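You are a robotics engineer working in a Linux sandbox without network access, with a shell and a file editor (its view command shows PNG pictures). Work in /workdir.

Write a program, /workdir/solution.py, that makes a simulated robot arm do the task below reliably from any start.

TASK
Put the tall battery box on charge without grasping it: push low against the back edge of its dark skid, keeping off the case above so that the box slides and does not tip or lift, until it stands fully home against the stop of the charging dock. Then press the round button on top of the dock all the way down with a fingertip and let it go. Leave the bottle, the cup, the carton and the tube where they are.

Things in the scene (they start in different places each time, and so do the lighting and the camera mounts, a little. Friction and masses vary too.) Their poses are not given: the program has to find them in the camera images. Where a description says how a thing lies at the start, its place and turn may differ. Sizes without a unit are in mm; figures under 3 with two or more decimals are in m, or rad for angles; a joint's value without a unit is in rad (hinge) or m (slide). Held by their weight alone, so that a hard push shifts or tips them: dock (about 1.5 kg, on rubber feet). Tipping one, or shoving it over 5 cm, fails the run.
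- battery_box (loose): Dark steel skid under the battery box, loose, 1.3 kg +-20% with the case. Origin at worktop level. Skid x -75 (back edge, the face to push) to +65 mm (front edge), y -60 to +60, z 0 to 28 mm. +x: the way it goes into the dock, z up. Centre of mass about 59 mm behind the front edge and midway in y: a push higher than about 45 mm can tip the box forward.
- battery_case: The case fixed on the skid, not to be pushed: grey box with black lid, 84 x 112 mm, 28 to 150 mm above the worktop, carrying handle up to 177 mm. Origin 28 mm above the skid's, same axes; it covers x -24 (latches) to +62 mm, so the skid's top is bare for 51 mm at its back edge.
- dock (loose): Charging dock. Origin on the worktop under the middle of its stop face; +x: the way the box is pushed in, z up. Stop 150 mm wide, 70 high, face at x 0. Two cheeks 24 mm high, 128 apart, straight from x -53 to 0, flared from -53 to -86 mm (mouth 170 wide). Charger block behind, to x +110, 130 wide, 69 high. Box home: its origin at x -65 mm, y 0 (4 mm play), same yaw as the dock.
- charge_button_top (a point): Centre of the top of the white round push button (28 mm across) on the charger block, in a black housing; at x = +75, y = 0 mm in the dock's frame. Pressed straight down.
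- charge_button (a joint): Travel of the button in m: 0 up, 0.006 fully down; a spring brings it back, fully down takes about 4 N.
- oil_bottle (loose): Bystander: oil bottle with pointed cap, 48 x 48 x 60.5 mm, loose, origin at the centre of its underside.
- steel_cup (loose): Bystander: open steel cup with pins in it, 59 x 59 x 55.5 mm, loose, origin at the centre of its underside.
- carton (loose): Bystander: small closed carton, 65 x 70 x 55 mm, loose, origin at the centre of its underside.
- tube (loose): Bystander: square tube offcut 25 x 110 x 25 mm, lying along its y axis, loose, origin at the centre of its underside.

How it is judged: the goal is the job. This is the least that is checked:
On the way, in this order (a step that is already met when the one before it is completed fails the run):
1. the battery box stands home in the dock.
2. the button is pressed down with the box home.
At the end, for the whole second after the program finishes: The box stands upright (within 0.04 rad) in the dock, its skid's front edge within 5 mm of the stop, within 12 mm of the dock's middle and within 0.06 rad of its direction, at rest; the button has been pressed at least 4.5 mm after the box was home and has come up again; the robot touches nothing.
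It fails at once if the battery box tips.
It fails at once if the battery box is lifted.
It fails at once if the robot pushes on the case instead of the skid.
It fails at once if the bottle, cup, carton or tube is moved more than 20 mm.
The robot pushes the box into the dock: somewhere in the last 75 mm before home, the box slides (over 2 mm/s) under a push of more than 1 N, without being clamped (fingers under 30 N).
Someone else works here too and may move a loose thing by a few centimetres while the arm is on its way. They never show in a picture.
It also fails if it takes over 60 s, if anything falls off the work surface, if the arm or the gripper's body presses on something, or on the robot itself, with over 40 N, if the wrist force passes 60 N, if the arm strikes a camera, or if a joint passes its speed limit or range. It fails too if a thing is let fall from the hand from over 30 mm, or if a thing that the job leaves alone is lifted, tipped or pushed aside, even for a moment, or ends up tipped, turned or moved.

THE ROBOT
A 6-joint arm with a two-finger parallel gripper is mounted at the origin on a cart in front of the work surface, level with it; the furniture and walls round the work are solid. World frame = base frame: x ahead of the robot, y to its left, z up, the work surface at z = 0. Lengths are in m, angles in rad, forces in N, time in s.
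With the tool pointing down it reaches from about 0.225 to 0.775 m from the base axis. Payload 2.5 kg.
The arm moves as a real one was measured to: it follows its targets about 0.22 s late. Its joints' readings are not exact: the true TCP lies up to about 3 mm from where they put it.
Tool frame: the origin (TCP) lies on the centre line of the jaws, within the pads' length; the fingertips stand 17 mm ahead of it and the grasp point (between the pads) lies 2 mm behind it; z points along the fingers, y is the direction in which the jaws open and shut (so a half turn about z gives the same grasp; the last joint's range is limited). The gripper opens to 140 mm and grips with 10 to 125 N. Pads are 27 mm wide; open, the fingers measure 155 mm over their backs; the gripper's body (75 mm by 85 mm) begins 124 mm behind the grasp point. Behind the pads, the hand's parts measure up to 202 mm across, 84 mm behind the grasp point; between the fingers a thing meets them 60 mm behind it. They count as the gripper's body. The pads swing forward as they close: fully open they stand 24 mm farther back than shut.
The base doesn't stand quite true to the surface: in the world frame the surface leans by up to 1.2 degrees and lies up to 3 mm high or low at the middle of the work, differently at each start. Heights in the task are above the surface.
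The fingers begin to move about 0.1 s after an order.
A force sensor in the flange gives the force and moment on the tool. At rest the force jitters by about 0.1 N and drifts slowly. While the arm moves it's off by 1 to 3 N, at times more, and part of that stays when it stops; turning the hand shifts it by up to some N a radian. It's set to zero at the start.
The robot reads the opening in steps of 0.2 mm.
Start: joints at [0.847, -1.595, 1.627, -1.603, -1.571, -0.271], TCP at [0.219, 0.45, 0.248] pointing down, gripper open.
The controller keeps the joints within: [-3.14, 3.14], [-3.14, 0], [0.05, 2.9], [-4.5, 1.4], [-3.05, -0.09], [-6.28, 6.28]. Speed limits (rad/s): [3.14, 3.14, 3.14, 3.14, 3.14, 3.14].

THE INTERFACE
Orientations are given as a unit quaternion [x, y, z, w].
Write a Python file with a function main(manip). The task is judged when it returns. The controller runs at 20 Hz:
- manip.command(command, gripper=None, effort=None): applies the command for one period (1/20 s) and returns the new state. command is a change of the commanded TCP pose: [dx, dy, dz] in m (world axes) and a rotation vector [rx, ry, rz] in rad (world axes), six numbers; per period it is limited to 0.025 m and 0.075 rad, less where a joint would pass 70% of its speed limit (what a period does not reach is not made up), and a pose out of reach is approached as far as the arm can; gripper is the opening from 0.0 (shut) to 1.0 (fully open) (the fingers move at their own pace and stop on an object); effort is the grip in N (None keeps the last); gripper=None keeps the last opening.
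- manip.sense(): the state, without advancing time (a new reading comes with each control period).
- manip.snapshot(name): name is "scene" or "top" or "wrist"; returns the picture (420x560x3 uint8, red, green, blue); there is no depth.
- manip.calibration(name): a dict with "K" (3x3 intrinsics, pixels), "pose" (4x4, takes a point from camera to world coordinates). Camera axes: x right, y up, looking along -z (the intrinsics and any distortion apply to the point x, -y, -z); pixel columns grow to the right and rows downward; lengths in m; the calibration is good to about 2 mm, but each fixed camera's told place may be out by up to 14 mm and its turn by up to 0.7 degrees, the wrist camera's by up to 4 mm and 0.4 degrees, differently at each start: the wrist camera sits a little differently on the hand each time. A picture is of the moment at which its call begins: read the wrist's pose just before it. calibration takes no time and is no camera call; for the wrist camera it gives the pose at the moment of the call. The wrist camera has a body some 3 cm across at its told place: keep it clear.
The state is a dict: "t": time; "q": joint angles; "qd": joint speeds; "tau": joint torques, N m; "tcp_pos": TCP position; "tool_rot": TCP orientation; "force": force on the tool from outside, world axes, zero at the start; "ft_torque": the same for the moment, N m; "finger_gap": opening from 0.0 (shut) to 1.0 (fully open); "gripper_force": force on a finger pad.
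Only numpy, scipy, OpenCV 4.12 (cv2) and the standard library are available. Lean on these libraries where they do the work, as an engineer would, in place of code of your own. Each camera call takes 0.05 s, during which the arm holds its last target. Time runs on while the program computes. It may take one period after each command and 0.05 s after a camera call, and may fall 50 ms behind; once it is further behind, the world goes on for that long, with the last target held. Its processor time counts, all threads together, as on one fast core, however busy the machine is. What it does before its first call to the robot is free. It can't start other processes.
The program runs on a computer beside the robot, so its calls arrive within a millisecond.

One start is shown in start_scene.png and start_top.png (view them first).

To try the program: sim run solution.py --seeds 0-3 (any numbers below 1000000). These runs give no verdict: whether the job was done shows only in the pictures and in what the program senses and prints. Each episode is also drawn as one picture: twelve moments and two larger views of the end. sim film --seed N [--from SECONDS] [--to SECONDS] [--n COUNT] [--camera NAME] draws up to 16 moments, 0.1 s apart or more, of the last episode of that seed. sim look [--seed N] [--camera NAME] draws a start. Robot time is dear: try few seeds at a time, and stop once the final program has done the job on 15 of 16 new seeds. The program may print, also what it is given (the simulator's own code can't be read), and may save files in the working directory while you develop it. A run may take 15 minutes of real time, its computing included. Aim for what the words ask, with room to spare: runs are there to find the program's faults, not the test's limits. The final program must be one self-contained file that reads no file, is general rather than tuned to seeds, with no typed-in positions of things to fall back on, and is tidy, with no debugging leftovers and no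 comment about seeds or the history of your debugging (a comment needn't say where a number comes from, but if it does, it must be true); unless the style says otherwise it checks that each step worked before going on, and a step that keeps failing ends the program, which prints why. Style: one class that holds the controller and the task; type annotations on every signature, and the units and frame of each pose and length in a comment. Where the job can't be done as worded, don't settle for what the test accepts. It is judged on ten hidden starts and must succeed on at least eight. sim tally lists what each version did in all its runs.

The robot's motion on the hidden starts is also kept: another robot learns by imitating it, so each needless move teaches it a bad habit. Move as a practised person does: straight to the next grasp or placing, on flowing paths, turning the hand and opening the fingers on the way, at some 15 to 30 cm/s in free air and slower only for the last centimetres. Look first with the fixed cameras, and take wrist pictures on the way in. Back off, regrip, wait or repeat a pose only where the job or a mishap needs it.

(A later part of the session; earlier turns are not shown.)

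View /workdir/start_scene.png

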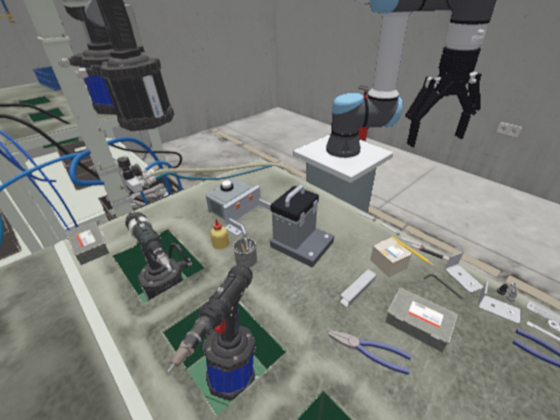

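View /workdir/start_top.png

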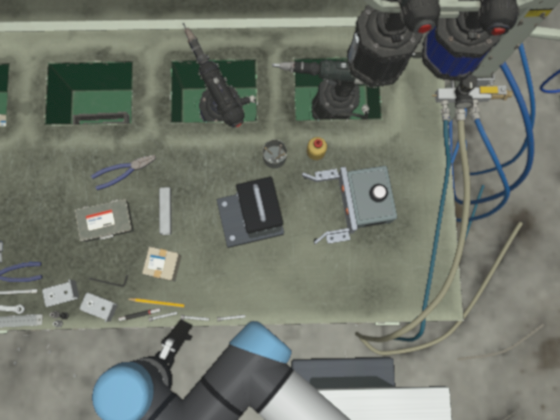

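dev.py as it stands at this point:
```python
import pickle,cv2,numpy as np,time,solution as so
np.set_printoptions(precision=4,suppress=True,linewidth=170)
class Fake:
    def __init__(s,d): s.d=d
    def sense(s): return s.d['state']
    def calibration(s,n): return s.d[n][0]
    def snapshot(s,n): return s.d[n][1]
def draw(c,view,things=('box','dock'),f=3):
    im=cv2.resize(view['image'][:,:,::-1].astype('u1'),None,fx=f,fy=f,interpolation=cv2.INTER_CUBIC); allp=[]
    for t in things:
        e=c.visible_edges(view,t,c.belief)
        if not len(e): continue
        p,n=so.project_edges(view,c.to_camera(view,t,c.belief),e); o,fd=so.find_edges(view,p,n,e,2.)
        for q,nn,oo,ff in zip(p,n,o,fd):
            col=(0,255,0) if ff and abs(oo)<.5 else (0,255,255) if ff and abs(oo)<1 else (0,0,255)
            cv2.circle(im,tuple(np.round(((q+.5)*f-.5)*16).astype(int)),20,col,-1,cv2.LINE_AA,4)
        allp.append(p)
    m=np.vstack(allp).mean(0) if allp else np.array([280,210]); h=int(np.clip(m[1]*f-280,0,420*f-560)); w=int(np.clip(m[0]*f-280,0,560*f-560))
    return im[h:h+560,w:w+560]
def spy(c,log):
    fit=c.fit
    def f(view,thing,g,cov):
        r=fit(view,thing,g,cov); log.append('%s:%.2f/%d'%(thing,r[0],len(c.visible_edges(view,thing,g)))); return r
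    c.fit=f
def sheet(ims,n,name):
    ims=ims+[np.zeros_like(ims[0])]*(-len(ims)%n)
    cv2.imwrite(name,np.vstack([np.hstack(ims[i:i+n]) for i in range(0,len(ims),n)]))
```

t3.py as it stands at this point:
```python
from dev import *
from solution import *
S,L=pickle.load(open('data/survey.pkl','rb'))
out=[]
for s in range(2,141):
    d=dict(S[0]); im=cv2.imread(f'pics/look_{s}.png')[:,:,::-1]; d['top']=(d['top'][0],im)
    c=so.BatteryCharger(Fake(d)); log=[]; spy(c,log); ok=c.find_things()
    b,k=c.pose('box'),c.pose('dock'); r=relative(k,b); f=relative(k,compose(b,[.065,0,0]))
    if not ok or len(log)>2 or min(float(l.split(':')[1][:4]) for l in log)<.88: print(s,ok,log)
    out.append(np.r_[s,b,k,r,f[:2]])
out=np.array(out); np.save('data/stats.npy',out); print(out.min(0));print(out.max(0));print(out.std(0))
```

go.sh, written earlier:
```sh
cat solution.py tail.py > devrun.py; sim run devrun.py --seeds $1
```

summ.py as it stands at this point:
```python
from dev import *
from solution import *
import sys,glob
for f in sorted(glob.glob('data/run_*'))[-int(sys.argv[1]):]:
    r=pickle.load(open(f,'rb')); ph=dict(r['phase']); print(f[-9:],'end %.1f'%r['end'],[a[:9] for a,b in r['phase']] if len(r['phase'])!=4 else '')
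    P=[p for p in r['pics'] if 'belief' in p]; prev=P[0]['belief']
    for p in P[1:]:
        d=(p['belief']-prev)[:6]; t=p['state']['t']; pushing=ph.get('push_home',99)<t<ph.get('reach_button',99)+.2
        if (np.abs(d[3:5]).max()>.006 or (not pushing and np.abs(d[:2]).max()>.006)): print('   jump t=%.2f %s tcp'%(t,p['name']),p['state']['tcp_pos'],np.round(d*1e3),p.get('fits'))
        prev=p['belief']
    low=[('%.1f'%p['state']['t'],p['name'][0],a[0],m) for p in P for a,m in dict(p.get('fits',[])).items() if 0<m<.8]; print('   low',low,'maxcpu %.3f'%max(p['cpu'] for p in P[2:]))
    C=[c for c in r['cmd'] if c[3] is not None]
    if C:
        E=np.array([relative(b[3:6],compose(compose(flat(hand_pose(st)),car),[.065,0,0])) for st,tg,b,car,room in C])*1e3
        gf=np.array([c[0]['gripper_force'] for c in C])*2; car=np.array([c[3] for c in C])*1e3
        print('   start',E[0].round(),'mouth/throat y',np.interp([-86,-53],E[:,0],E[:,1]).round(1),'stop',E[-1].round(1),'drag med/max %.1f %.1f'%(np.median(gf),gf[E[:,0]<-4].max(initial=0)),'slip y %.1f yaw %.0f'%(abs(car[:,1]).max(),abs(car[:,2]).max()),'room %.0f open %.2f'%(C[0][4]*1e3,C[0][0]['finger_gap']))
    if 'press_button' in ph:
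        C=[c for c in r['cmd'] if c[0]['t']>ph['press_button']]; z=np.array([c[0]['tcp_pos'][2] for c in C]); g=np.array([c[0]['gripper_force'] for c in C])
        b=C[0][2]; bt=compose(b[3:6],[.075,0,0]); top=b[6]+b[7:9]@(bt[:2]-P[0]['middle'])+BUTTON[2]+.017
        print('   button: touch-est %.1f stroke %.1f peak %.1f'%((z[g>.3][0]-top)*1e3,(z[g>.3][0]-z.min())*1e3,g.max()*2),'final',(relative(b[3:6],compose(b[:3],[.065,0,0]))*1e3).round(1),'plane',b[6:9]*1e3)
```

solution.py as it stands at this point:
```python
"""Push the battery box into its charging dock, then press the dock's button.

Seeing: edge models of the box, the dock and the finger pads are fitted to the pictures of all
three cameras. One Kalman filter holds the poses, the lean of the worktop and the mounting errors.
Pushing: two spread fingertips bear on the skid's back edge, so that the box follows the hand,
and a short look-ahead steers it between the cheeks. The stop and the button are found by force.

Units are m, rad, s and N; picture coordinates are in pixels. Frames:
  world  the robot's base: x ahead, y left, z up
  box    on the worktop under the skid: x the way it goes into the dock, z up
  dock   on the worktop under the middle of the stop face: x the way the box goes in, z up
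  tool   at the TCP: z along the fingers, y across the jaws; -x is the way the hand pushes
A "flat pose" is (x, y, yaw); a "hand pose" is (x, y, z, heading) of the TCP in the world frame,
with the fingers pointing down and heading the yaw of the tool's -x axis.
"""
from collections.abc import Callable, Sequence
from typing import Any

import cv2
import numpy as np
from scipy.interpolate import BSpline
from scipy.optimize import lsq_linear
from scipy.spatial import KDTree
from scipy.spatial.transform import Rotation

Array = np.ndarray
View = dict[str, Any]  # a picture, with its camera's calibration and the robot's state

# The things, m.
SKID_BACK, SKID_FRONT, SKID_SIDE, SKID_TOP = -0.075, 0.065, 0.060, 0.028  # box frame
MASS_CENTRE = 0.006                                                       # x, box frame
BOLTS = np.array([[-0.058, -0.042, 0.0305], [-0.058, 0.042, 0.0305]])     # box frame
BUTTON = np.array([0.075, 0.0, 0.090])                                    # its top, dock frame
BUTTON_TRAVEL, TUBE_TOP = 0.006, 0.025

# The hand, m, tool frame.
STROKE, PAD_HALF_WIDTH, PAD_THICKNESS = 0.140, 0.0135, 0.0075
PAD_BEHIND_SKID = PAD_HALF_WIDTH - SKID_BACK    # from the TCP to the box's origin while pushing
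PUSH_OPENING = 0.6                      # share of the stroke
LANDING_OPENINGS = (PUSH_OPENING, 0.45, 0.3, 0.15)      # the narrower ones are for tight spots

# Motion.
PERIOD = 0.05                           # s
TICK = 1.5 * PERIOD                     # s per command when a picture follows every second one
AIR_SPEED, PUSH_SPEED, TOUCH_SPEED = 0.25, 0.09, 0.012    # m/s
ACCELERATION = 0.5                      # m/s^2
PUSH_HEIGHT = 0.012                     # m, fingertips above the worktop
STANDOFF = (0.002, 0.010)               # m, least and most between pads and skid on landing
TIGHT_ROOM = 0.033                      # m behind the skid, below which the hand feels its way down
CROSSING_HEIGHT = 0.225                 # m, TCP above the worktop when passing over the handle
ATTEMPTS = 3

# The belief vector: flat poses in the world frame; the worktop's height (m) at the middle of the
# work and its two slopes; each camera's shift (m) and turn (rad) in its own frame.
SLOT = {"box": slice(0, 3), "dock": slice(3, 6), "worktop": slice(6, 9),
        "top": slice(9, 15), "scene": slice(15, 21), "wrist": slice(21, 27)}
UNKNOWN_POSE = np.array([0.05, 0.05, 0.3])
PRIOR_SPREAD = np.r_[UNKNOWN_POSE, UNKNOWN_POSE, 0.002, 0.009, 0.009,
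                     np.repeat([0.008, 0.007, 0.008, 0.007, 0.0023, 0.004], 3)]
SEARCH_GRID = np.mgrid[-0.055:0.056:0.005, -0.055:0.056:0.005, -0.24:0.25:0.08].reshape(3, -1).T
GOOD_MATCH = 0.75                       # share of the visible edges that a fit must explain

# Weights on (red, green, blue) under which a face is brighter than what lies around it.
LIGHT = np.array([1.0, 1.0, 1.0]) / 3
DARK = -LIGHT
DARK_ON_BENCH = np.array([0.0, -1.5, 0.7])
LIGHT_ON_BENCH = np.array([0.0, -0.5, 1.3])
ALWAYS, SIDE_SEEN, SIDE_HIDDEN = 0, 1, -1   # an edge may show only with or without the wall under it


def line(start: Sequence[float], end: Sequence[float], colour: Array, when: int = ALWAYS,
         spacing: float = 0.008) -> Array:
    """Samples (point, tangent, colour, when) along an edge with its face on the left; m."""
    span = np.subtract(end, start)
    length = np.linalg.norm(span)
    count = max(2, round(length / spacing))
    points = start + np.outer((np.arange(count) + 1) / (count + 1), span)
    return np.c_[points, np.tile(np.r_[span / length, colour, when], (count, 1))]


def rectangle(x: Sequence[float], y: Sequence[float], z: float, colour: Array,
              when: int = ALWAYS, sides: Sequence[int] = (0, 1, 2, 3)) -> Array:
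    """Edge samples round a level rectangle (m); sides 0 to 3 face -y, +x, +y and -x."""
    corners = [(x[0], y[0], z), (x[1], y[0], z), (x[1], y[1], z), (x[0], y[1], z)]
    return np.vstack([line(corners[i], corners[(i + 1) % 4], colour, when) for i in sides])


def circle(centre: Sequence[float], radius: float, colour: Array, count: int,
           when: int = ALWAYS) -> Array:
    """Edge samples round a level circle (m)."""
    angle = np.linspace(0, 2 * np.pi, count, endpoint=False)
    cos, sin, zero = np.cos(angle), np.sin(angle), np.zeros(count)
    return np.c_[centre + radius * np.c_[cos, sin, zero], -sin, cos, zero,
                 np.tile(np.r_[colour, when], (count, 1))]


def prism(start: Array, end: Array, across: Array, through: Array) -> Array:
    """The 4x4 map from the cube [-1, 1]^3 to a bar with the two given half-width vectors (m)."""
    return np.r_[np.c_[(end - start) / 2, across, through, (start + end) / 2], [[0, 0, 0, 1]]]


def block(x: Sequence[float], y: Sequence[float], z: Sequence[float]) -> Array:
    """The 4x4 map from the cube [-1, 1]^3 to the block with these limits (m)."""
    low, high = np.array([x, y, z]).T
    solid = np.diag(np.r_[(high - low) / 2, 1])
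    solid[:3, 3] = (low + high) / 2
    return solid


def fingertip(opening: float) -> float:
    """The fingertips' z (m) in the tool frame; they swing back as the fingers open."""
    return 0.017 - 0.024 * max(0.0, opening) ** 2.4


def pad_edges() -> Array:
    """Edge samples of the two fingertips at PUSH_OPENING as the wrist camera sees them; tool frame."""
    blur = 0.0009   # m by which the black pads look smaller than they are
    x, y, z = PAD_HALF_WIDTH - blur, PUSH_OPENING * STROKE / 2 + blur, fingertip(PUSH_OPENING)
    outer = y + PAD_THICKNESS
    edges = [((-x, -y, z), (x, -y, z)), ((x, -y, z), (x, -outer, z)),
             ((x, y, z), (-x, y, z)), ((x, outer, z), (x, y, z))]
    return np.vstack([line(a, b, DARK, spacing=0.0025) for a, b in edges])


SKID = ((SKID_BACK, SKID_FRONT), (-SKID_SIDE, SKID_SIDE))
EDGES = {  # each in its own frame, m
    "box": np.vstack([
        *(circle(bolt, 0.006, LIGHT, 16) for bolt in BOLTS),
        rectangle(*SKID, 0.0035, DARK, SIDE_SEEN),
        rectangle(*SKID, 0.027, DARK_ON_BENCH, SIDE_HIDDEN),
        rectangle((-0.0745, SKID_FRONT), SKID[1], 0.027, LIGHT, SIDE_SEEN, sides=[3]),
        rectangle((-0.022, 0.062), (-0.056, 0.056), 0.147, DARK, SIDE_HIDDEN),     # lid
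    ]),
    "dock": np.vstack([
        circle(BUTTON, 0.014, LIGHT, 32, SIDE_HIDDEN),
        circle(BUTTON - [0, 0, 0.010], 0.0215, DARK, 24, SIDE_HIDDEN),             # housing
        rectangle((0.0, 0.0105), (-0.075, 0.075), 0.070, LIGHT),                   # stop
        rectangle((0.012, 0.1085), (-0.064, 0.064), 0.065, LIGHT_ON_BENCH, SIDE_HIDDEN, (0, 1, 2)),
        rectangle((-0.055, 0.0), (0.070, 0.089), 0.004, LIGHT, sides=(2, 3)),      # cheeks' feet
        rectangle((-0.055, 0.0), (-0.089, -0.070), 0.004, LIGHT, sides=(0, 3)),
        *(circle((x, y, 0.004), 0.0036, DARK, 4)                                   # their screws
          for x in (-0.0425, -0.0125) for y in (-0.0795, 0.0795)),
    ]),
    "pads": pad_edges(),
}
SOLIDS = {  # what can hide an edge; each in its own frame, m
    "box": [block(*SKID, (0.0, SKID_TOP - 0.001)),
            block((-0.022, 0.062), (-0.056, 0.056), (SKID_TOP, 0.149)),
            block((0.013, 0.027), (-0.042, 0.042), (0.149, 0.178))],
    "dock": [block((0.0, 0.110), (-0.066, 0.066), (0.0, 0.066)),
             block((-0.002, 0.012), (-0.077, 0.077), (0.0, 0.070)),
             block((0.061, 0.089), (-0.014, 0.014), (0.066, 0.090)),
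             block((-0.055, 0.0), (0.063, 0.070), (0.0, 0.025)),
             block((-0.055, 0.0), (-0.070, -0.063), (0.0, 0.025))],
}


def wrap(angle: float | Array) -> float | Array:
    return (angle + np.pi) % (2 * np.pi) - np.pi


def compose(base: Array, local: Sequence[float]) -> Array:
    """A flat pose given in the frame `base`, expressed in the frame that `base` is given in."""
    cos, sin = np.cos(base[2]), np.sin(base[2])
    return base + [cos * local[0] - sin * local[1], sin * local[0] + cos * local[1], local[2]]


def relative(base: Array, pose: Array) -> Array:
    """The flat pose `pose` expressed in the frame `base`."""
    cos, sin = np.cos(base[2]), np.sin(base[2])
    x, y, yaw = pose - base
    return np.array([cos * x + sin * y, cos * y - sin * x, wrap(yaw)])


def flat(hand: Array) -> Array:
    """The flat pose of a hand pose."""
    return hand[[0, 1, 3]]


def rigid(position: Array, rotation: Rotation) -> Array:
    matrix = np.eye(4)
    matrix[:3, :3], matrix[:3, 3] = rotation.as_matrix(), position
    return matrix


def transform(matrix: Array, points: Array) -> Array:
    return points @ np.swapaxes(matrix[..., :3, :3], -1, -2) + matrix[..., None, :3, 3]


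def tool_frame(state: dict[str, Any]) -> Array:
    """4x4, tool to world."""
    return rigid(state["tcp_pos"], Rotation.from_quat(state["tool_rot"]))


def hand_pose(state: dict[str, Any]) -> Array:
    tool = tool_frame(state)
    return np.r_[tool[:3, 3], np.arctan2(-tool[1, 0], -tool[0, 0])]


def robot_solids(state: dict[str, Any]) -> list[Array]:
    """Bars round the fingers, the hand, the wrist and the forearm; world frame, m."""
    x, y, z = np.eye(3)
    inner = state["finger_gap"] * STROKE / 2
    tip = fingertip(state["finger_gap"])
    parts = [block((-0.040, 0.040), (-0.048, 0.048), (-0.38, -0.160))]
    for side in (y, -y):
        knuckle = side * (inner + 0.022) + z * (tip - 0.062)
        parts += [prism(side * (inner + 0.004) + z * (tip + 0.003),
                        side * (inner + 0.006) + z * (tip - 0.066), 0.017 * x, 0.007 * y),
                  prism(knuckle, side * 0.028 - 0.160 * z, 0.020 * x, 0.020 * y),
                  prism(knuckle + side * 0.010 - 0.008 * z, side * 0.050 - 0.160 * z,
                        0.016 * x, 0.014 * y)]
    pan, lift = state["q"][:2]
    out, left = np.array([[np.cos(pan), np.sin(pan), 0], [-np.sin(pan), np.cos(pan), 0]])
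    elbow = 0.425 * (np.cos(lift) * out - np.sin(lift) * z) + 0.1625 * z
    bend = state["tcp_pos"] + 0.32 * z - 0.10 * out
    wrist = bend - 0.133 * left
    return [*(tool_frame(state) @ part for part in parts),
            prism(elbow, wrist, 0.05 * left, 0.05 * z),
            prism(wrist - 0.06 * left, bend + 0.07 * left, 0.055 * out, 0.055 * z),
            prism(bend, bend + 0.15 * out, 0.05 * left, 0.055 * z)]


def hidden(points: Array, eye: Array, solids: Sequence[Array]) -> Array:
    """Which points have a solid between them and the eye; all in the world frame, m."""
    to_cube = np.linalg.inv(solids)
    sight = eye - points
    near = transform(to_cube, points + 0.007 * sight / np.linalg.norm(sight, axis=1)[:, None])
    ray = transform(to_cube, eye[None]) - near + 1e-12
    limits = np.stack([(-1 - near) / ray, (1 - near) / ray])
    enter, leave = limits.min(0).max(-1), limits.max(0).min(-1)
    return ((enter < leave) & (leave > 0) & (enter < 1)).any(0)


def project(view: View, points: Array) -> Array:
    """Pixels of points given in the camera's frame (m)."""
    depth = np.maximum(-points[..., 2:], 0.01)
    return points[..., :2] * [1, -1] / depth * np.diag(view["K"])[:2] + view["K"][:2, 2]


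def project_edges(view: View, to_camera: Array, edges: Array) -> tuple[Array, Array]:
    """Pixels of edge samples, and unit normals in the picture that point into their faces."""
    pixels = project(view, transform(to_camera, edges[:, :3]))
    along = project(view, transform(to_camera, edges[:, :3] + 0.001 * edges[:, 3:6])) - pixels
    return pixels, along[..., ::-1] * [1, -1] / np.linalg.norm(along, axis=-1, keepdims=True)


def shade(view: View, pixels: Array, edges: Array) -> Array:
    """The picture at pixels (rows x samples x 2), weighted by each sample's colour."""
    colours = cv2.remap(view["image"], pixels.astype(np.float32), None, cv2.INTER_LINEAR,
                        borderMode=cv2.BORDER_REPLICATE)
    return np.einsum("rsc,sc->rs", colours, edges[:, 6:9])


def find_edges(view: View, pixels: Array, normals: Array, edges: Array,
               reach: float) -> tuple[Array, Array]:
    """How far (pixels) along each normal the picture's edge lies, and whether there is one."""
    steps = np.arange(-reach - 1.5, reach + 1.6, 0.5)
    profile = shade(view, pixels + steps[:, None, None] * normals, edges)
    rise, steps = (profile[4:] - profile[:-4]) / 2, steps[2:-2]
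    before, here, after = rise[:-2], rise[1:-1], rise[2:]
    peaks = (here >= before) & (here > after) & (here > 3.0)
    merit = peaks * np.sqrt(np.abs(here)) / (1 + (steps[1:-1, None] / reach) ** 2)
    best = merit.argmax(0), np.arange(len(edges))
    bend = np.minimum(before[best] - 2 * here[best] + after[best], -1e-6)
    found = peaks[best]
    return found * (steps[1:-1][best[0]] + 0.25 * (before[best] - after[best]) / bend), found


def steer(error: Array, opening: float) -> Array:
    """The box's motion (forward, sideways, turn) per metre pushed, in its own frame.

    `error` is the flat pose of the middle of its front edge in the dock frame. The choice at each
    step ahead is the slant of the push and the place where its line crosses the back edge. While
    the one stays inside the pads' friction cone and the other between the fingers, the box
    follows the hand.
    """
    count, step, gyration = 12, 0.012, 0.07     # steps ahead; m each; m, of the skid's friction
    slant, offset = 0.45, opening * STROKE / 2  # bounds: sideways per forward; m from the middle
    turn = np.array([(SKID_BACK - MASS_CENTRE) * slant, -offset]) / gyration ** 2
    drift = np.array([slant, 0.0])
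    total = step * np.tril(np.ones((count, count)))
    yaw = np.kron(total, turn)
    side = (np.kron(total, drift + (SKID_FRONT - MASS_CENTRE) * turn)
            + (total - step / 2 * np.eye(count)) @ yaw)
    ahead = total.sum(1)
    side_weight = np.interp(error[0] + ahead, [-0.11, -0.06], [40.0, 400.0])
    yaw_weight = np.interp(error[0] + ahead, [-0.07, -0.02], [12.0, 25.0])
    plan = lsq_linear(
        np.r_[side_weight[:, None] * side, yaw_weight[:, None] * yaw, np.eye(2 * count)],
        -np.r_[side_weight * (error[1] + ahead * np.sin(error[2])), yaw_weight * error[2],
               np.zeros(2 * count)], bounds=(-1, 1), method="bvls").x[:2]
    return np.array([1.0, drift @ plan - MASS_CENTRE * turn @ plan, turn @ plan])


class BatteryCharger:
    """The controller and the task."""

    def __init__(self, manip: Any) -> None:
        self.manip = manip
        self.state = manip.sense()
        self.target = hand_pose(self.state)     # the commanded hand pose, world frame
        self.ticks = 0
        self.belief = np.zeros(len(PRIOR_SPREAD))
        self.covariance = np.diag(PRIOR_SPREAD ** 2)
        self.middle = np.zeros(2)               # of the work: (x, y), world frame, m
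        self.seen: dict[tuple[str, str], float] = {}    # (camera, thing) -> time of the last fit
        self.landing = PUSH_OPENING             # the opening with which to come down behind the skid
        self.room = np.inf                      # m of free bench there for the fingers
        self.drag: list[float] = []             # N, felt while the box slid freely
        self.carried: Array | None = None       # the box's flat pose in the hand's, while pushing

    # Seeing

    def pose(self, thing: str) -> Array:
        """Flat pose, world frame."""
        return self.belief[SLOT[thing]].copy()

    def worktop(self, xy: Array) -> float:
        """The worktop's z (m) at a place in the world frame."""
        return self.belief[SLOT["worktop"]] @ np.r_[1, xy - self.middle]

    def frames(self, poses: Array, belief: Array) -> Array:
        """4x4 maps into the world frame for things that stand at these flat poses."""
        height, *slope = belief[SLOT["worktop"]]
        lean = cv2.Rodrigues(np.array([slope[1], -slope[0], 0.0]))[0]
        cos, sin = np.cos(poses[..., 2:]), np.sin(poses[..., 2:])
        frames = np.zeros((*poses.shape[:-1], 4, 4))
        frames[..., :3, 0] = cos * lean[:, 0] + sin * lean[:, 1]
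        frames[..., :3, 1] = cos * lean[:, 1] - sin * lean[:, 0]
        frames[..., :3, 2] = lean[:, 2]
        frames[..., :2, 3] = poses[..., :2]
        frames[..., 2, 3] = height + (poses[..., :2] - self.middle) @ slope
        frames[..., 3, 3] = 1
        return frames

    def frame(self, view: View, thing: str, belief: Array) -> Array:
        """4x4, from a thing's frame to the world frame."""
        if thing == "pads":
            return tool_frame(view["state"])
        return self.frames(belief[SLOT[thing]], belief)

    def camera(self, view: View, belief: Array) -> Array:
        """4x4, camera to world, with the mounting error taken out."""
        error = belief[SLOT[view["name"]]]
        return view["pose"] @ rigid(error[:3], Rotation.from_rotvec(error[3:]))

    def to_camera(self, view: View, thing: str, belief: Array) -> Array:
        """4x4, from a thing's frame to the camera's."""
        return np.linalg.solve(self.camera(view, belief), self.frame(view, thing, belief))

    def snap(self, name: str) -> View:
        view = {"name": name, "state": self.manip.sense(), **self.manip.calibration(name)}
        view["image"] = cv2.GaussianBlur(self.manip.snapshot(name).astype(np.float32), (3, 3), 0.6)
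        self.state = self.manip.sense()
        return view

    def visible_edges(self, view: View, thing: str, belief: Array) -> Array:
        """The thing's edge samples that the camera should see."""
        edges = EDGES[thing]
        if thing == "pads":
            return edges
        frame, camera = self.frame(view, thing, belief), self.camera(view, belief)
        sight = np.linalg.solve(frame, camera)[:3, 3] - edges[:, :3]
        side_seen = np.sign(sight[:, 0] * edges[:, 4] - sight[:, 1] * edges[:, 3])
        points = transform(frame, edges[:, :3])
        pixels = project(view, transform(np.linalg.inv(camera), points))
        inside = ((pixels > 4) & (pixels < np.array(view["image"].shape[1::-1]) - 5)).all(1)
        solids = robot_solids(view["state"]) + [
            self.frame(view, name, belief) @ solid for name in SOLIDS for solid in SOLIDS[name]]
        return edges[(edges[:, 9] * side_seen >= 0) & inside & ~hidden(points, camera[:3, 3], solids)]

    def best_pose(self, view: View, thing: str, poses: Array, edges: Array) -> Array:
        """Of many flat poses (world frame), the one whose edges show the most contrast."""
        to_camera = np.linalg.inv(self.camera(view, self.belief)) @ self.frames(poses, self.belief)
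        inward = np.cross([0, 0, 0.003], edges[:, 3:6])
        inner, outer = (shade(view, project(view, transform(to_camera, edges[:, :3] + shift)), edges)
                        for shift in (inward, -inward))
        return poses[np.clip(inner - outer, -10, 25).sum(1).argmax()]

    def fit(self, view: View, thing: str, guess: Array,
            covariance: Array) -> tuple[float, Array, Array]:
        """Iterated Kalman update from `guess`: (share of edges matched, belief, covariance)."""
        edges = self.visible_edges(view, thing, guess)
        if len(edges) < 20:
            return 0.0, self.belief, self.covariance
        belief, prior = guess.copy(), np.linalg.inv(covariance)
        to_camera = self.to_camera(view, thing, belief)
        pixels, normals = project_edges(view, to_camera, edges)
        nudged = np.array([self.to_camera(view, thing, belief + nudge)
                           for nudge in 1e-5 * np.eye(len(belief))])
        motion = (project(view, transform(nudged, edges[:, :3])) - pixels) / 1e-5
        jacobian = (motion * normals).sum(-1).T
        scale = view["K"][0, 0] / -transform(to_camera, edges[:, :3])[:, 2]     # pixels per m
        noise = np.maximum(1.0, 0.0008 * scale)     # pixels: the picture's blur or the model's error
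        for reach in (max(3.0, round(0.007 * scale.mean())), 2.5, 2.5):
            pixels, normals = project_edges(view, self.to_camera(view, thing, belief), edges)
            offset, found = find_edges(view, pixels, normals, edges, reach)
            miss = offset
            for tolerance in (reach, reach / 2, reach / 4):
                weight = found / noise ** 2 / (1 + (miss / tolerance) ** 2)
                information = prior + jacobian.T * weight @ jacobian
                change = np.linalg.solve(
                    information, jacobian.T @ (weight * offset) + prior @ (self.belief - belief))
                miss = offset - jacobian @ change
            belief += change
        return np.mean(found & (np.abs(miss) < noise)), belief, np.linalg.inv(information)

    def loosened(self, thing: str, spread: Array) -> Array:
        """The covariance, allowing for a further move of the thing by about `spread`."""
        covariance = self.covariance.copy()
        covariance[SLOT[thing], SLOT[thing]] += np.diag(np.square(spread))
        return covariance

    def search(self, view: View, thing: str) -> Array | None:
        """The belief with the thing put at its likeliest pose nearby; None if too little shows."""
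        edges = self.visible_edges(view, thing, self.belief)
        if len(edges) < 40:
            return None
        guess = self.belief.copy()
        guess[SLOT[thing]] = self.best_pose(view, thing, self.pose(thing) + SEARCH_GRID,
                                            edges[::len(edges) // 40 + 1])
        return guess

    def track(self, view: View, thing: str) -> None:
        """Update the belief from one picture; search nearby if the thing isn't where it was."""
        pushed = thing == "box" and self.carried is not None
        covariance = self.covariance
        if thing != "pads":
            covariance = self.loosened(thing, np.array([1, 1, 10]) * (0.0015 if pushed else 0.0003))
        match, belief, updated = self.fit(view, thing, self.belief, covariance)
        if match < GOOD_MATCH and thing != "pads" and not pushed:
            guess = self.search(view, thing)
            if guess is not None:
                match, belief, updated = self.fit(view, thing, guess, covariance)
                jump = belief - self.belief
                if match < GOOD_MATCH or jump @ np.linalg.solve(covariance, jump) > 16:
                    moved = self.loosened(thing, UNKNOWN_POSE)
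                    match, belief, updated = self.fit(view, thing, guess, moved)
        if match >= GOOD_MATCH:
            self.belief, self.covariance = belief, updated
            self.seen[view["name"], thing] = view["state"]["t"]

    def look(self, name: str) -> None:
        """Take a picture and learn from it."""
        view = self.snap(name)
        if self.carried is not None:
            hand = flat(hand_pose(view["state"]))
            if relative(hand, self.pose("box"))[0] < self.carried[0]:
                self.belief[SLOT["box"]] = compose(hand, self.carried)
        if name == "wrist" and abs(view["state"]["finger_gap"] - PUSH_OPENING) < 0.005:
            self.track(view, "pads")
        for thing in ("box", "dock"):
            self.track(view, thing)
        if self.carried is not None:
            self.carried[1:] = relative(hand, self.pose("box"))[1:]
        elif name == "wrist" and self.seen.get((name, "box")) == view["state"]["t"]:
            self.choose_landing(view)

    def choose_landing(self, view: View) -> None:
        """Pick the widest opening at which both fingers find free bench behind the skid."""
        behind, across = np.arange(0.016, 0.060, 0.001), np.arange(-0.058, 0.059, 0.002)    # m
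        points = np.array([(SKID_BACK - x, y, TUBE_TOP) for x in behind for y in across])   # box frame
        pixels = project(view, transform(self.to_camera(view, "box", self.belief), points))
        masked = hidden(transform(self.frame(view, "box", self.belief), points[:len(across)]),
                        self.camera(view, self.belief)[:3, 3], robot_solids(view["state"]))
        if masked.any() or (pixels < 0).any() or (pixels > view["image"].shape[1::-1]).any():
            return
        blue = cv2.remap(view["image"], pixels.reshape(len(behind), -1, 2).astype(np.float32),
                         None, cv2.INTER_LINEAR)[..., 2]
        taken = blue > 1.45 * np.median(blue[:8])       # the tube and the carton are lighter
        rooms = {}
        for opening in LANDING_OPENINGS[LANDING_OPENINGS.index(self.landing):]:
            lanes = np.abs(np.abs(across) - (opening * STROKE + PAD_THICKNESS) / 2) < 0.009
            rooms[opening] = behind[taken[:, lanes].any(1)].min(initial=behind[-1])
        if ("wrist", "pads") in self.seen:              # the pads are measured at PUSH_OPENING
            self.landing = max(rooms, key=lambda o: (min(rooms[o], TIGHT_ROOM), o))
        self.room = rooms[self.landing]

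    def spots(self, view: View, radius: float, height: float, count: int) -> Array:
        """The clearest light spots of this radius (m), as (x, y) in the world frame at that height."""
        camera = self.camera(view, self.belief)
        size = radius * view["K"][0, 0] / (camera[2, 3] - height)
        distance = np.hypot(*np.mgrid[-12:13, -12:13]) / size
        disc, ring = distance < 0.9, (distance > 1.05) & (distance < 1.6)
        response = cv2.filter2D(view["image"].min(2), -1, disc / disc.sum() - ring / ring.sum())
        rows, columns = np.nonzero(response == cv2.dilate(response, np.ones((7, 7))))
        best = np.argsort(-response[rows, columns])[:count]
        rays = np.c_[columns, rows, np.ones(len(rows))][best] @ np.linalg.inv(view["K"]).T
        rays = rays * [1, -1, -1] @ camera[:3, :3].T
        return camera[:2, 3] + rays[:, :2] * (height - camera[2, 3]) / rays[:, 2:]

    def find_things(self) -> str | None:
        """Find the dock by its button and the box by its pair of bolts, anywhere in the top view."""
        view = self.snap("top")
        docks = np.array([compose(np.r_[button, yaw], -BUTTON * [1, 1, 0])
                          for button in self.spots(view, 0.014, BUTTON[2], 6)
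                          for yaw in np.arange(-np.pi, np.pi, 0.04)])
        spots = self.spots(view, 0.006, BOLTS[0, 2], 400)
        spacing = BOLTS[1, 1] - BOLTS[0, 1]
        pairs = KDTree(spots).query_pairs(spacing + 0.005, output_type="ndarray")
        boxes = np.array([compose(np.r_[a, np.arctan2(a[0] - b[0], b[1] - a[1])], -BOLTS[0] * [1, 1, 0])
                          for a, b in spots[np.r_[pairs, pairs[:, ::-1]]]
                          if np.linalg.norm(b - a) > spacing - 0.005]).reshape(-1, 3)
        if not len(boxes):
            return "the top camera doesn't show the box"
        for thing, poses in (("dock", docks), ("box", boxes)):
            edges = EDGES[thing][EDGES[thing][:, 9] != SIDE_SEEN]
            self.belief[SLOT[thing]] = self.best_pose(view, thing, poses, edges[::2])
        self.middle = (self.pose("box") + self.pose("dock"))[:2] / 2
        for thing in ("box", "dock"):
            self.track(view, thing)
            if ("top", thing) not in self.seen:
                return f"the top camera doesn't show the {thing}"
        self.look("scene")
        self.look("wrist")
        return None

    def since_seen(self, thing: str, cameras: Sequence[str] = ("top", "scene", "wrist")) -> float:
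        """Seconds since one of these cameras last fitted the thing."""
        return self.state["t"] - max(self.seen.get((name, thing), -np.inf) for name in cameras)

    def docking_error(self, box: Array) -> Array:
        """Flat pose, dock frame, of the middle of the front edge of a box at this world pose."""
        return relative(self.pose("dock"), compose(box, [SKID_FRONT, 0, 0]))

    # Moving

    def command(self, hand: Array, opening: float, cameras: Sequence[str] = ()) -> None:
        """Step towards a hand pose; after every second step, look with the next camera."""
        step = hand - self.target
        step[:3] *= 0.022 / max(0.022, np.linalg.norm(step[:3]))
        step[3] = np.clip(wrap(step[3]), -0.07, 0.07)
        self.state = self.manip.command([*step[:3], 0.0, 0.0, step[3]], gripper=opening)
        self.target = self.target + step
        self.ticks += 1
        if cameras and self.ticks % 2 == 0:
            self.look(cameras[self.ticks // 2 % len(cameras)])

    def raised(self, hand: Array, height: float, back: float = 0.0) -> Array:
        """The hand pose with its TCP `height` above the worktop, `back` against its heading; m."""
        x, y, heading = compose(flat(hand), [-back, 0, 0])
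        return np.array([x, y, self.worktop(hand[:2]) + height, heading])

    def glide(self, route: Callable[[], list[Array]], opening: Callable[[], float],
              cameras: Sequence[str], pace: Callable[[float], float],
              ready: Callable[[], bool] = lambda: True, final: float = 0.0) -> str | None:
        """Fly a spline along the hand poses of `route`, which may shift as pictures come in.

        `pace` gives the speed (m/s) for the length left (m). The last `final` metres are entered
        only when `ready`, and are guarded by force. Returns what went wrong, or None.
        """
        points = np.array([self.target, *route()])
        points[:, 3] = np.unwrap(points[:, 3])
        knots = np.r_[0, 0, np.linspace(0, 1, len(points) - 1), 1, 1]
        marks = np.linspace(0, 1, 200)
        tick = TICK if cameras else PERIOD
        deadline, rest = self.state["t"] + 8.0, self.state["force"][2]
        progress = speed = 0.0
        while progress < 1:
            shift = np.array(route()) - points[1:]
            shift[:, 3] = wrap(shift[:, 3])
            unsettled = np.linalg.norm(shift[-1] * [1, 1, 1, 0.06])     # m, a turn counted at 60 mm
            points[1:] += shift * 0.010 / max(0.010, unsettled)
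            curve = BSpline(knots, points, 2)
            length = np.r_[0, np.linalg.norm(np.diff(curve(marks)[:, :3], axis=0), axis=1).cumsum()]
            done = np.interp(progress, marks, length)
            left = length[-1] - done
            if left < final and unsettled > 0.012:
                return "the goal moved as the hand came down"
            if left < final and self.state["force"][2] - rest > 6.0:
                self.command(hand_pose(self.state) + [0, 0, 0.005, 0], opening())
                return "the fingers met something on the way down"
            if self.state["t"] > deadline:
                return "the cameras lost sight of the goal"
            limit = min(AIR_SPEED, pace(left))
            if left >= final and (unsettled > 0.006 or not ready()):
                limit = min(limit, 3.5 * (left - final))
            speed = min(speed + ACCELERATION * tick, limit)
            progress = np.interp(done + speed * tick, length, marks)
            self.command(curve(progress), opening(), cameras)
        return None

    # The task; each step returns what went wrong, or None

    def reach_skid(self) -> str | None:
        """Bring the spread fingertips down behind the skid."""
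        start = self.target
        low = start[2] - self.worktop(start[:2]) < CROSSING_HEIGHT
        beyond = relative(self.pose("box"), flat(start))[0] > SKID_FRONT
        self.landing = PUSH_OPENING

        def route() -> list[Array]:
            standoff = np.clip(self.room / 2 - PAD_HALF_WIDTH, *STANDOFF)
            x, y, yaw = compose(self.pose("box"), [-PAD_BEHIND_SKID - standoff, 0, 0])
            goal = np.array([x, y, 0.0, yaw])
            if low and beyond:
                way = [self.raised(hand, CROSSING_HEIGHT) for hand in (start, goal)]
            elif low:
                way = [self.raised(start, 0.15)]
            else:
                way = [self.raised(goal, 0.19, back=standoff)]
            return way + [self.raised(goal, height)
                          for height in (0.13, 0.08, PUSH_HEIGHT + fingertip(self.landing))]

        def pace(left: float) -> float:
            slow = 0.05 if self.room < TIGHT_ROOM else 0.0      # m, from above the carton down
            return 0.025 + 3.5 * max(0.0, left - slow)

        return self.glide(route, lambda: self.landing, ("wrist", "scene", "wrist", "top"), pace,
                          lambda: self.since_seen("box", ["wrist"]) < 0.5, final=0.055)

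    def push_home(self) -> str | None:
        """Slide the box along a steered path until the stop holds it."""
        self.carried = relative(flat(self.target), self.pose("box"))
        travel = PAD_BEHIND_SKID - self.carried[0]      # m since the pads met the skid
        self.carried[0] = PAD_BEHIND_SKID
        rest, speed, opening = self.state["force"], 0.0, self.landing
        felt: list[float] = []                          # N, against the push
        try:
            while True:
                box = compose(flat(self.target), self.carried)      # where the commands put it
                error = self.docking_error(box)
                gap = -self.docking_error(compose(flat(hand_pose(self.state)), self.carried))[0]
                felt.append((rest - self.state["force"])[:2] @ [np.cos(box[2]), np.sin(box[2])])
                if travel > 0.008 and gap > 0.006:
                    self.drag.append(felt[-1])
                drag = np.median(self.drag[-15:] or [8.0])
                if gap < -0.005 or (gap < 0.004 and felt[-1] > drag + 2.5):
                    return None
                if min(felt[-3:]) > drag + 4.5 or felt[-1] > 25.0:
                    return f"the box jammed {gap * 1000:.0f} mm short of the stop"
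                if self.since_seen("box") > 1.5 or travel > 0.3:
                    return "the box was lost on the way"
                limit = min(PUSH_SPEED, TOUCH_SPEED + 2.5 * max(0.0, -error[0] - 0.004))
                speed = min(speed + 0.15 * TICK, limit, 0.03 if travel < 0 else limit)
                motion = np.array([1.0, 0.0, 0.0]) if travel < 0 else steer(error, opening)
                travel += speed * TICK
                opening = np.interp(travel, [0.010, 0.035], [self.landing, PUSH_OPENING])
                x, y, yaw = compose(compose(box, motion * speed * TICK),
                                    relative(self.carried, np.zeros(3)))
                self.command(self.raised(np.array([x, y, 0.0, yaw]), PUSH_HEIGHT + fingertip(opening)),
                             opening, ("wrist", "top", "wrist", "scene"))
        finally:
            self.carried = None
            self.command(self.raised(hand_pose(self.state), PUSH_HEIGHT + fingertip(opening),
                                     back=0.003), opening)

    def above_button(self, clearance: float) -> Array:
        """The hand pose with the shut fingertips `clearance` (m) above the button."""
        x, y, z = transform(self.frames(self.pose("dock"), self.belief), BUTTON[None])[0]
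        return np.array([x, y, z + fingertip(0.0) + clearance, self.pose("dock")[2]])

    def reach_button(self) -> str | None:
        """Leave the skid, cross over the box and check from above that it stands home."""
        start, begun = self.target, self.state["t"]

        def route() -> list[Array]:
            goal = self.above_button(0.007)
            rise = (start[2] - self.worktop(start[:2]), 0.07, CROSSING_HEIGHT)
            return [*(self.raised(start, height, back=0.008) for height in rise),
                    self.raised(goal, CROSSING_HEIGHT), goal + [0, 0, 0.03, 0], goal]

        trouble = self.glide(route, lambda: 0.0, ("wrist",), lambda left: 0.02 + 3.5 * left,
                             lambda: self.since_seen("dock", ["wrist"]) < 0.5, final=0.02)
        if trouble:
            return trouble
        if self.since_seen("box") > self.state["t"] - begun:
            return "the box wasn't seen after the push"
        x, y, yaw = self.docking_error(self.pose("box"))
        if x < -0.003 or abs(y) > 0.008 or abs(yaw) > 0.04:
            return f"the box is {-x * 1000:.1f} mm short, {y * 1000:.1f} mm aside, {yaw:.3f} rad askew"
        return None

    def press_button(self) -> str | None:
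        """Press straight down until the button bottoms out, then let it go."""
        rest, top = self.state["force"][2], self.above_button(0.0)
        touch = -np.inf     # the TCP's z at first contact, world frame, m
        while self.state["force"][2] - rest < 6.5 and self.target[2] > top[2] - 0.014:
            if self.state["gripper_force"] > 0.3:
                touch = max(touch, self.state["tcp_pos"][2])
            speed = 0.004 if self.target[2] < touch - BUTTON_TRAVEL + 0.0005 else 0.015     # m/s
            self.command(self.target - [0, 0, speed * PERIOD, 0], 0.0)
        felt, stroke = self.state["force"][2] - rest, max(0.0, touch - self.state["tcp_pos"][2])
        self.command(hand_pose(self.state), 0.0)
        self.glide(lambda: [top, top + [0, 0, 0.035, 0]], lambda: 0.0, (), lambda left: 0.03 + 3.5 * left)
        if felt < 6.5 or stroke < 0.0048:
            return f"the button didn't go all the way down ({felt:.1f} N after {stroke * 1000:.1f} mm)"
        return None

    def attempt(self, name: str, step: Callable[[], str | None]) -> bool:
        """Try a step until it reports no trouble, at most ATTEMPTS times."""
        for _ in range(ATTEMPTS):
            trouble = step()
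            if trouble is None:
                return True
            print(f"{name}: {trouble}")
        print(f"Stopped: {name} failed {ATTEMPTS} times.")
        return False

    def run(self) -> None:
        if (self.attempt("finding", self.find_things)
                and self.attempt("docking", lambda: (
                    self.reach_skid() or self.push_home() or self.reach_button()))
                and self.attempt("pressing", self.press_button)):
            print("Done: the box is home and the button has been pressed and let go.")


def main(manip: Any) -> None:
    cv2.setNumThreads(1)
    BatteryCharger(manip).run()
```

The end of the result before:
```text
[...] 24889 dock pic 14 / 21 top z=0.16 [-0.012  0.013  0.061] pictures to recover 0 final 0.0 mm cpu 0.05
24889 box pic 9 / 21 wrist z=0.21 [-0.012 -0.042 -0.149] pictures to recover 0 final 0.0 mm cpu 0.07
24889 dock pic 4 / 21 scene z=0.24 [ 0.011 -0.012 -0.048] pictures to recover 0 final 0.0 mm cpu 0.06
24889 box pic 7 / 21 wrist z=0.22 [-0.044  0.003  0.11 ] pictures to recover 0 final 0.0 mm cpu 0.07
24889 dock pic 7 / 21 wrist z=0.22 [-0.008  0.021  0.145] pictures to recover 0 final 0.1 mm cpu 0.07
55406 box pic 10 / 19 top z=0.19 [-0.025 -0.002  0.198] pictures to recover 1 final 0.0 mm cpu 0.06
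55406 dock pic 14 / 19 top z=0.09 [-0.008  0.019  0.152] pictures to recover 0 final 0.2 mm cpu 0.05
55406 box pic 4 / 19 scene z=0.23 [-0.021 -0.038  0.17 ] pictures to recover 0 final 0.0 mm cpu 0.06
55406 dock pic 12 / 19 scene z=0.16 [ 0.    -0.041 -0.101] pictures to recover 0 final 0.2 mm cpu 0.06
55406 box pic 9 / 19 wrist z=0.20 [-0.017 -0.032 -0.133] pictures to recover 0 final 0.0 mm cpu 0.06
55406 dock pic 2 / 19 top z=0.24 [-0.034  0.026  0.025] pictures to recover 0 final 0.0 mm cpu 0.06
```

```bash
cd /workdir; python3 - <<'E'
s=open('/workdir/solution.py').read()
def rep(a,b):
    global s
    assert s.count(a)==1,a; s=s.replace(a,b)
rep('''            if left < final and unsettled > 0.012:
                return "the goal moved as the hand came down"
            if left < final and self.state["force"][2] - rest > 6.0:
                self.command(hand_pose(self.state) + [0, 0, 0.005, 0], opening())
                return "the fingers met something on the way down"
''','''            blocked = self.state["force"][2] - rest > 6.0
            if left < final and (blocked or unsettled > 0.012):
                self.command(hand_pose(self.state) + [0, 0, 0.01, 0], opening())
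                return "the fingers met something" if blocked else "the goal moved at the last moment"
''')
rep('''lambda: self.landing, ("wrist", "scene", "wrist", "top"), pace''','''lambda: self.landing, ("scene", "wrist"), pace''')
rep("return 0.025 + 3.5 * max(0.0, left - slow)","return 0.02 + 3.5 * max(0.0, left - slow)")
open('/workdir/solution.py','w').write(s)
E
sh go.sh 76,96,125 | grep -v drawn; python3 summ.py 3; sim tally | tail -2
```

```text
seed 76: ran (13.41 s, 0.06 s of it while the program computed)
  peaks (forces smoothed over 0.04 s; joint_speed as a share of its limit): {'wrist_N': 9.99, 'joint_speed': 0.31}
  printed:
    Done: the box is home and the button has been pressed and let go.
    data/run_1799221261016.pkl [('reach_skid', 0.21), ('push_home', 4.76), ('reach_button', 7.76), ('press_button', 10.41)] 12.11 [-0.0009  0.0002 -0.0007]
seed 96: ran (10.85 s, 0.15 s of it while the program computed)
  peaks (forces smoothed over 0.04 s; joint_speed as a share of its limit): {'wrist_N': 11.17, 'joint_speed': 0.33}
  printed:
    Done: the box is home and the button has been pressed and let go.
    data/run_1799221234373.pkl [('reach_skid', 0.3), ('push_home', 2.3), ('reach_button', 5.2), ('press_button', 7.8)] 9.55 [-0.0009 -0.0009 -0.0031]
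seed 125: ran (11.77 s, 0.07 s of it while the program computed)
  peaks (forces smoothed over 0.04 s; joint_speed as a share of its limit): {'wrist_N': 11.36, 'joint_speed': 0.2}
  printed:
    Done: the box is home and the button has been pressed and let go.
    data/run_1799221239298.pkl [('reach_skid', 0.22), ('push_home', 2.82), ('reach_button', 5.97), ('press_button', 8.62)] 10.47 [-0.0006 -0.0008  0.0009]
3 run
34373.pkl end 9.6 
   low [] maxcpu 0.079
   start [-139.   13.  171.] mouth/throat y [4.7 0.5] stop [-0.   0.2  2.6] drag med/max 2.1 3.3 slip y 3.0 yaw 12 room 42 open 0.30
   button: touch-est 2.8 stroke 6.3 peak 11.3 final [-0.9 -0.9 -3.1] plane [ 0.0212  5.2412 -7.6676]
39298.pkl end 10.5 
   jump t=0.17 wrist tcp [0.2187 0.4496 0.2482] [7. 5. 6. 7. 4. 1.] [('box', 0.99), ('dock', 1.0)]
   low [('8.3', 'w', 'b', 0.76)] maxcpu 0.079
   start [-160.   14.  137.] mouth/throat y [1.6 0.6] stop [0.3 0.3 2.3] drag med/max 1.8 2.4 slip y 1.1 yaw 8 room 37 open 0.60
   button: touch-est 1.2 stroke 6.1 peak 11.3 final [-0.6 -0.8  0.9] plane [0.2667 9.2905 3.5434]
61016.pkl end 12.1 
   jump t=0.16 wrist tcp [0.2187 0.4496 0.2482] [-4. -7.  6. -3. -7.  3.] [('box', 1.0), ('dock', 0.87)]
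   low [('9.5', 'w', 'd', 0.58), ('9.6', 'w', 'd', 0.77)] maxcpu 0.095
   start [-160.    7.  162.] mouth/throat y [ 1.1 -0.4] stop [-0.6 -0.4  1.7] drag med/max 1.9 2.8 slip y 3.9 yaw 8 room 28 open 0.15
   button: touch-est 3.5 stroke 6.2 peak 9.9 final [-0.9  0.2 -0.7] plane [ 1.058   6.8895 -1.7094]
version 6, devrun.py: 3 runs, on seeds 76,96,125; peak wrist force 11 N, highest fall 0 mm, largest shift of a thing to be left alone 0 mm
The program as it stands hasn't run.
```

```bash
cd /workdir; python3 - <<'E'
s=open('/workdir/solution.py').read()
a="rectangle((0.0, 0.0105), (-0.075, 0.075), 0.070, LIGHT),                   # stop"
assert a in s
s=s.replace(a,"rectangle((0.0, 0.0105), (-0.075, 0.075), 0.070, LIGHT, sides=(0, 2, 3)),  # stop")
open('/workdir/solution.py','w').write(s)
E
cat > t14.py <<'E'
# replay the recorded pictures through the current tracker; lowest match per camera and thing
from dev import *
from solution import *
import glob,sys
for f in sorted(glob.glob('data/run_*'))[-int(sys.argv[1]):]:
    r=pickle.load(open(f,'rb')); ph=dict(r['phase']); out={}
    for p in r['pics']:
        if 'belief' not in p: continue
        c=BatteryCharger(Fake({'state':p['state'],p['name']:(p['cal'],p['im'])})); c.belief=p['belief'].copy(); c.middle=p['middle']; c.covariance*=.01; v=c.snap(p['name'])
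        for t in ('box','dock'):
            if len(c.visible_edges(v,t,c.belief))>=40: out.setdefault(p['name'][0]+t[0],[]).append(c.fit(v,t,c.belief,c.covariance)[0])
    print(f[-9:-4],' '.join('%s %.2f/%.2f'%(k,min(v),np.median(v)) for k,v in sorted(out.items())))
E
OMP_NUM_THREADS=1 python3 t14.py 13;  OMP_NUM_THREADS=1 python3 t3.py | awk '/False/{print} END{print NR}' | head -3
cat > inj.py <<'E'

_B=BatteryCharger; _pose=_B.pose; _look=_B.look; _err=_B.docking_error; _rb=_B.reach_button; _pb=_B.press_button; _S={}
if MODE in ('box','late'):      # the box seems to stand elsewhere until the hand is at a given height
    _d=np.array([.028,.018,.12]); _z=.16 if MODE=='box' else .095
    def pose(s,t): return _pose(s,t)+(_d if t=='box' and 'on' in _S and 'off' not in _S and not _S.get('in') else 0)
    def look(s,n):
        _S['on']=1
        if 'off' not in _S and s.state['tcp_pos'][2]<_z: _S['off']=1; s.belief[:3]+=_d; print('moved at',s.state['t'])
        _S['in']=1; _look(s,n); _S['in']=0
    _B.pose=pose; _B.look=look
if MODE=='wide':                # steer to a line 38 mm aside until the front edge is 110 mm from the stop
    def err(s,b):
        e=_err(s,b); return e+[0,.038*(e[0]<-.11),0]
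    _B.docking_error=err
if MODE=='flare':               # dock believed 9 mm aside throughout the push
    def err(s,b): return _err(s,b)+[0,.009*(s.carried is not None),0]
    _B.docking_error=err
if MODE=='again':
    def rb(s):
        r=_rb(s)
        if 'rb' not in _S: _S['rb']=1; return 'forced'
        return r
    def pb(s):
        r=_pb(s)
        if 'pb' not in _S: _S['pb']=1; return 'forced'
        return r
    _B.reach_button=rb; _B.press_button=pb
E
for m in box:4 late:5 wide:3 flare:6 again:7; do (cat solution.py; echo "MODE='${m%:*}'"; cat inj.py tail.py) > devinj.py; echo == $m; sim run devinj.py --seeds ${m#*:} | grep -v '1 run'; python3 summ.py 1; done; sim tally | tail -6
```

```text
85818 sb 0.91/1.00 sd 0.88/0.95 tb 0.99/1.00 td 1.00/1.00 wb 0.84/1.00 wd 0.96/0.97
86857 sb 0.96/1.00 sd 0.87/0.93 tb 1.00/1.00 td 1.00/1.00 wb 0.79/1.00 wd 0.94/1.00
03803 sb 0.96/1.00 sd 0.83/0.84 tb 0.98/0.98 td 0.98/0.99 wb 0.83/1.00 wd 0.96/0.98
05176 sb 0.87/0.98 sd 0.88/0.89 tb 1.00/1.00 td 1.00/1.00 wb 0.84/1.00 wd 0.92/0.95
38617 sb 0.94/0.98 sd 0.81/0.89 tb 0.99/1.00 td 0.99/1.00 wb 0.72/1.00 wd 0.93/0.98
02315 sb 0.87/0.88 sd 0.86/0.86 tb 0.88/0.90 td 1.00/1.00 wb 0.95/1.00 wd 0.90/0.92
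21804 sb 0.96/1.00 sd 0.85/0.90 tb 0.99/0.99 td 1.00/1.00 wb 0.89/1.00 wd 0.93/0.97
21881 sb 0.98/1.00 sd 0.98/0.99 tb 0.94/0.95 td 1.00/1.00 wb 0.92/1.00 wd 0.91/1.00
24889 sb 0.95/1.00 sd 0.95/0.98 tb 0.99/1.00 td 1.00/1.00 wb 0.85/0.99 wd 0.90/0.95
55406 sb 0.95/1.00 sd 0.96/0.97 tb 1.00/1.00 td 0.99/1.00 wb 0.83/1.00 wd 0.86/0.98
34373 sb 0.96/0.99 sd 0.89/0.91 td 0.98/1.00 wb 0.82/1.00 wd 0.95/0.97
39298 sb 0.93/1.00 sd 0.91/0.94 td 1.00/1.00 wb 0.95/0.99 wd 0.92/0.98
61016 sb 0.84/0.88 sd 0.84/0.86 td 0.98/1.00 wb 0.81/0.99 wd 0.87/0.93
142
== box:4
seed 4: ran (12.29 s, 0.14 s of it while the program computed)
  peaks (forces smoothed over 0.04 s; joint_speed as a share of its limit): {'wrist_N': 13.41, 'joint_speed': 0.2}
  printed:
    moved at 2.4917
    Done: the box is home and the button has been pressed and let go.
    data/run_1799221394369.pkl [('reach_skid', 0.29), ('push_home', 3.49), ('reach_button', 6.54), ('press_button', 9.14)] 10.99 [-0.0005 -0.0009 -0.0049]
seed 4 drawn, picture: /workdir/pics/film_20_4.png
94369.pkl end 11.0 
   jump t=0.24 wrist tcp [0.2187 0.4496 0.2482] [ 5. -1.  8.  6. -1.  6.] [('box', 1.0), ('dock', 1.0)]
   low [('6.1', 's', 'd', 0.68)] maxcpu 0.066
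   start [-136.  -10. -109.] mouth/throat y [-1.9 -1. ] stop [ 1.5 -0.1  1.1] drag med/max 2.1 4.3 slip y 0.7 yaw 6 room 59 open 0.60
   button: touch-est 0.5 stroke 6.3 peak 12.9 final [-0.5 -0.9 -4.9] plane [  5.5741 -12.648   -5.0506]
== late:5
seed 5: ran (13.32 s, 0.07 s of it while the program computed)
  peaks (forces smoothed over 0.04 s; joint_speed as a share of its limit): {'wrist_N': 11.74, 'joint_speed': 0.2}
  printed:
    moved at 2.575
    docking: the goal moved at the last moment
    Done: the box is home and the button has been pressed and let go.
    data/run_1799221438400.pkl [('reach_skid', 0.23), ('reach_skid', 2.67), ('push_home', 4.12), ('reach_button', 7.53), ('press_button', 10.12)] 12.03 [-0.0001 -0.0003 -0.001 ]
seed 5 drawn, picture: /workdir/pics/film_21_5.png
38400.pkl end 12.0 ['reach_ski', 'reach_ski', 'push_home', 'reach_but', 'press_but']
   low [('9.0', 'w', 'b', 0.79)] maxcpu 0.064
   start [-165.  -14. -154.] mouth/throat y [-1.7 -0. ] stop [ 2.2 -0.7  1.9] drag med/max 2.4 2.7 slip y 0.5 yaw 6 room 59 open 0.60
   button: touch-est 1.2 stroke 6.3 peak 11.4 final [-0.1 -0.3 -1. ] plane [-0.8382 -2.9453 15.5562]
== wide:3
seed 3: ran (11.98 s, 0.18 s of it while the program computed)
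  peaks (forces smoothed over 0.04 s; joint_speed as a share of its limit): {'wrist_N': 11.11, 'joint_speed': 0.21}
  printed:
    Done: the box is home and the button has been pressed and let go.
    data/run_1799221475702.pkl [('reach_skid', 0.28), ('push_home', 2.88), ('reach_button', 6.23), ('press_button', 8.88)] 10.68 [-0.0007 -0.0001  0.0012]
seed 3 drawn, picture: /workdir/pics/film_22_3.png
75702.pkl end 10.7 
   jump t=0.23 wrist tcp [0.2187 0.4496 0.2482] [2. 7. 5. 2. 7. 2.] [('box', 0.3), ('box', 0.99), ('dock', 1.0)]
   low [] maxcpu 0.051
   start [-164.  -10. -114.] mouth/throat y [-15.3  -2. ] stop [ 0.8 -0.1  3.6] drag med/max 2.4 2.8 slip y 0.5 yaw 7 room 59 open 0.60
   button: touch-est 1.3 stroke 5.9 peak 11.1 final [-0.7 -0.1  1.2] plane [-2.474  17.7419  5.0681]
== flare:6
seed 6: ran (11.77 s, 0.12 s of it while the program computed)
  peaks (forces smoothed over 0.04 s; joint_speed as a share of its limit): {'wrist_N': 11.56, 'joint_speed': 0.2}
  printed:
    Done: the box is home and the button has been pressed and let go.
    data/run_1799221517496.pkl [('reach_skid', 0.27), ('push_home', 3.17), ('reach_button', 6.02), ('press_button', 8.67)] 10.47 [-0.0002 -0.0037 -0.0019]
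seed 6 drawn, picture: /workdir/pics/film_23_6.png
17496.pkl end 10.5 
   low [('5.2', 't', 'd', 0.77), ('5.8', 't', 'd', 0.71), ('7.6', 'w', 'd', 0.7), ('7.7', 'w', 'd', 0.76)] maxcpu 0.051
   start [-116.   -1.  -59.] mouth/throat y [-5.9 -8.5] stop [ 1.1 -5.8 10.8] drag med/max 2.5 4.8 slip y 3.0 yaw 28 room 59 open 0.60
   button: touch-est 0.5 stroke 5.6 peak 11.1 final [-0.2 -3.7 -1.9] plane [  3.0904 -15.1077   1.062 ]
== again:7
seed 7: stopped at 20.13 s: the program stopped with an error, or used up its computing time (20.13 s, 0.13 s of it while the program computed)
  peaks (forces smoothed over 0.04 s; joint_speed as a share of its limit): {'wrist_N': 12.31, 'joint_speed': 0.24}
  printed:
    Traceback (most recent call last):
      File "/workdir/devinj.py", line 771, in main
        name='data/run_%d.pkl'%(_tm.time()*1000); _pk.dump(rec,open(name,'wb')); print(name,[(a,round(b,2)) for a,b in rec['phase']],round(rec['end'],2),np.round(c.docking_error(c.pose('box')),4))
                                                  ~~~~~~~~^^^^^^^^^^^^^^^^^^^^^
    OSError: [Errno 27] File too large
    docking: forced
    pressing: forced
    Done: the box is home and the button has been pressed and let go.
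seed 7 drawn, picture: /workdir/pics/film_24_7.png
version 7, devinj.py: 1 runs, on seeds 4; peak wrist force 13 N, highest fall 0 mm, largest shift of a thing to be left alone 0 mm
version 8, devinj.py: 1 runs, on seeds 5; peak wrist force 12 N, highest fall 0 mm, largest shift of a thing to be left alone 0 mm
version 9, devinj.py: 1 runs, on seeds 3; peak wrist force 11 N, highest fall 0 mm, largest shift of a thing to be left alone 0 mm
version 10, devinj.py: 1 runs, on seeds 6; peak wrist force 12 N, highest fall 0 mm, largest shift of a thing to be left alone 0 mm
version 11, devinj.py: 1 runs, on seeds 7; peak wrist force 12 N, highest fall 0 mm, largest shift of a thing to be left alone 0 mm
The program as it stands hasn't run.
Traceback (most recent call last):
  File "/workdir/summ.py", line 5, in <module>
    r=pickle.load(open(f,'rb')); ph=dict(r['phase']); print(f[-9:],'end %.1f'%r['end'],[a[:9] for a,b in r['phase']] if len(r['phase'])!=4 else '')
_pickle.UnpicklingError: pickle data was truncated
```

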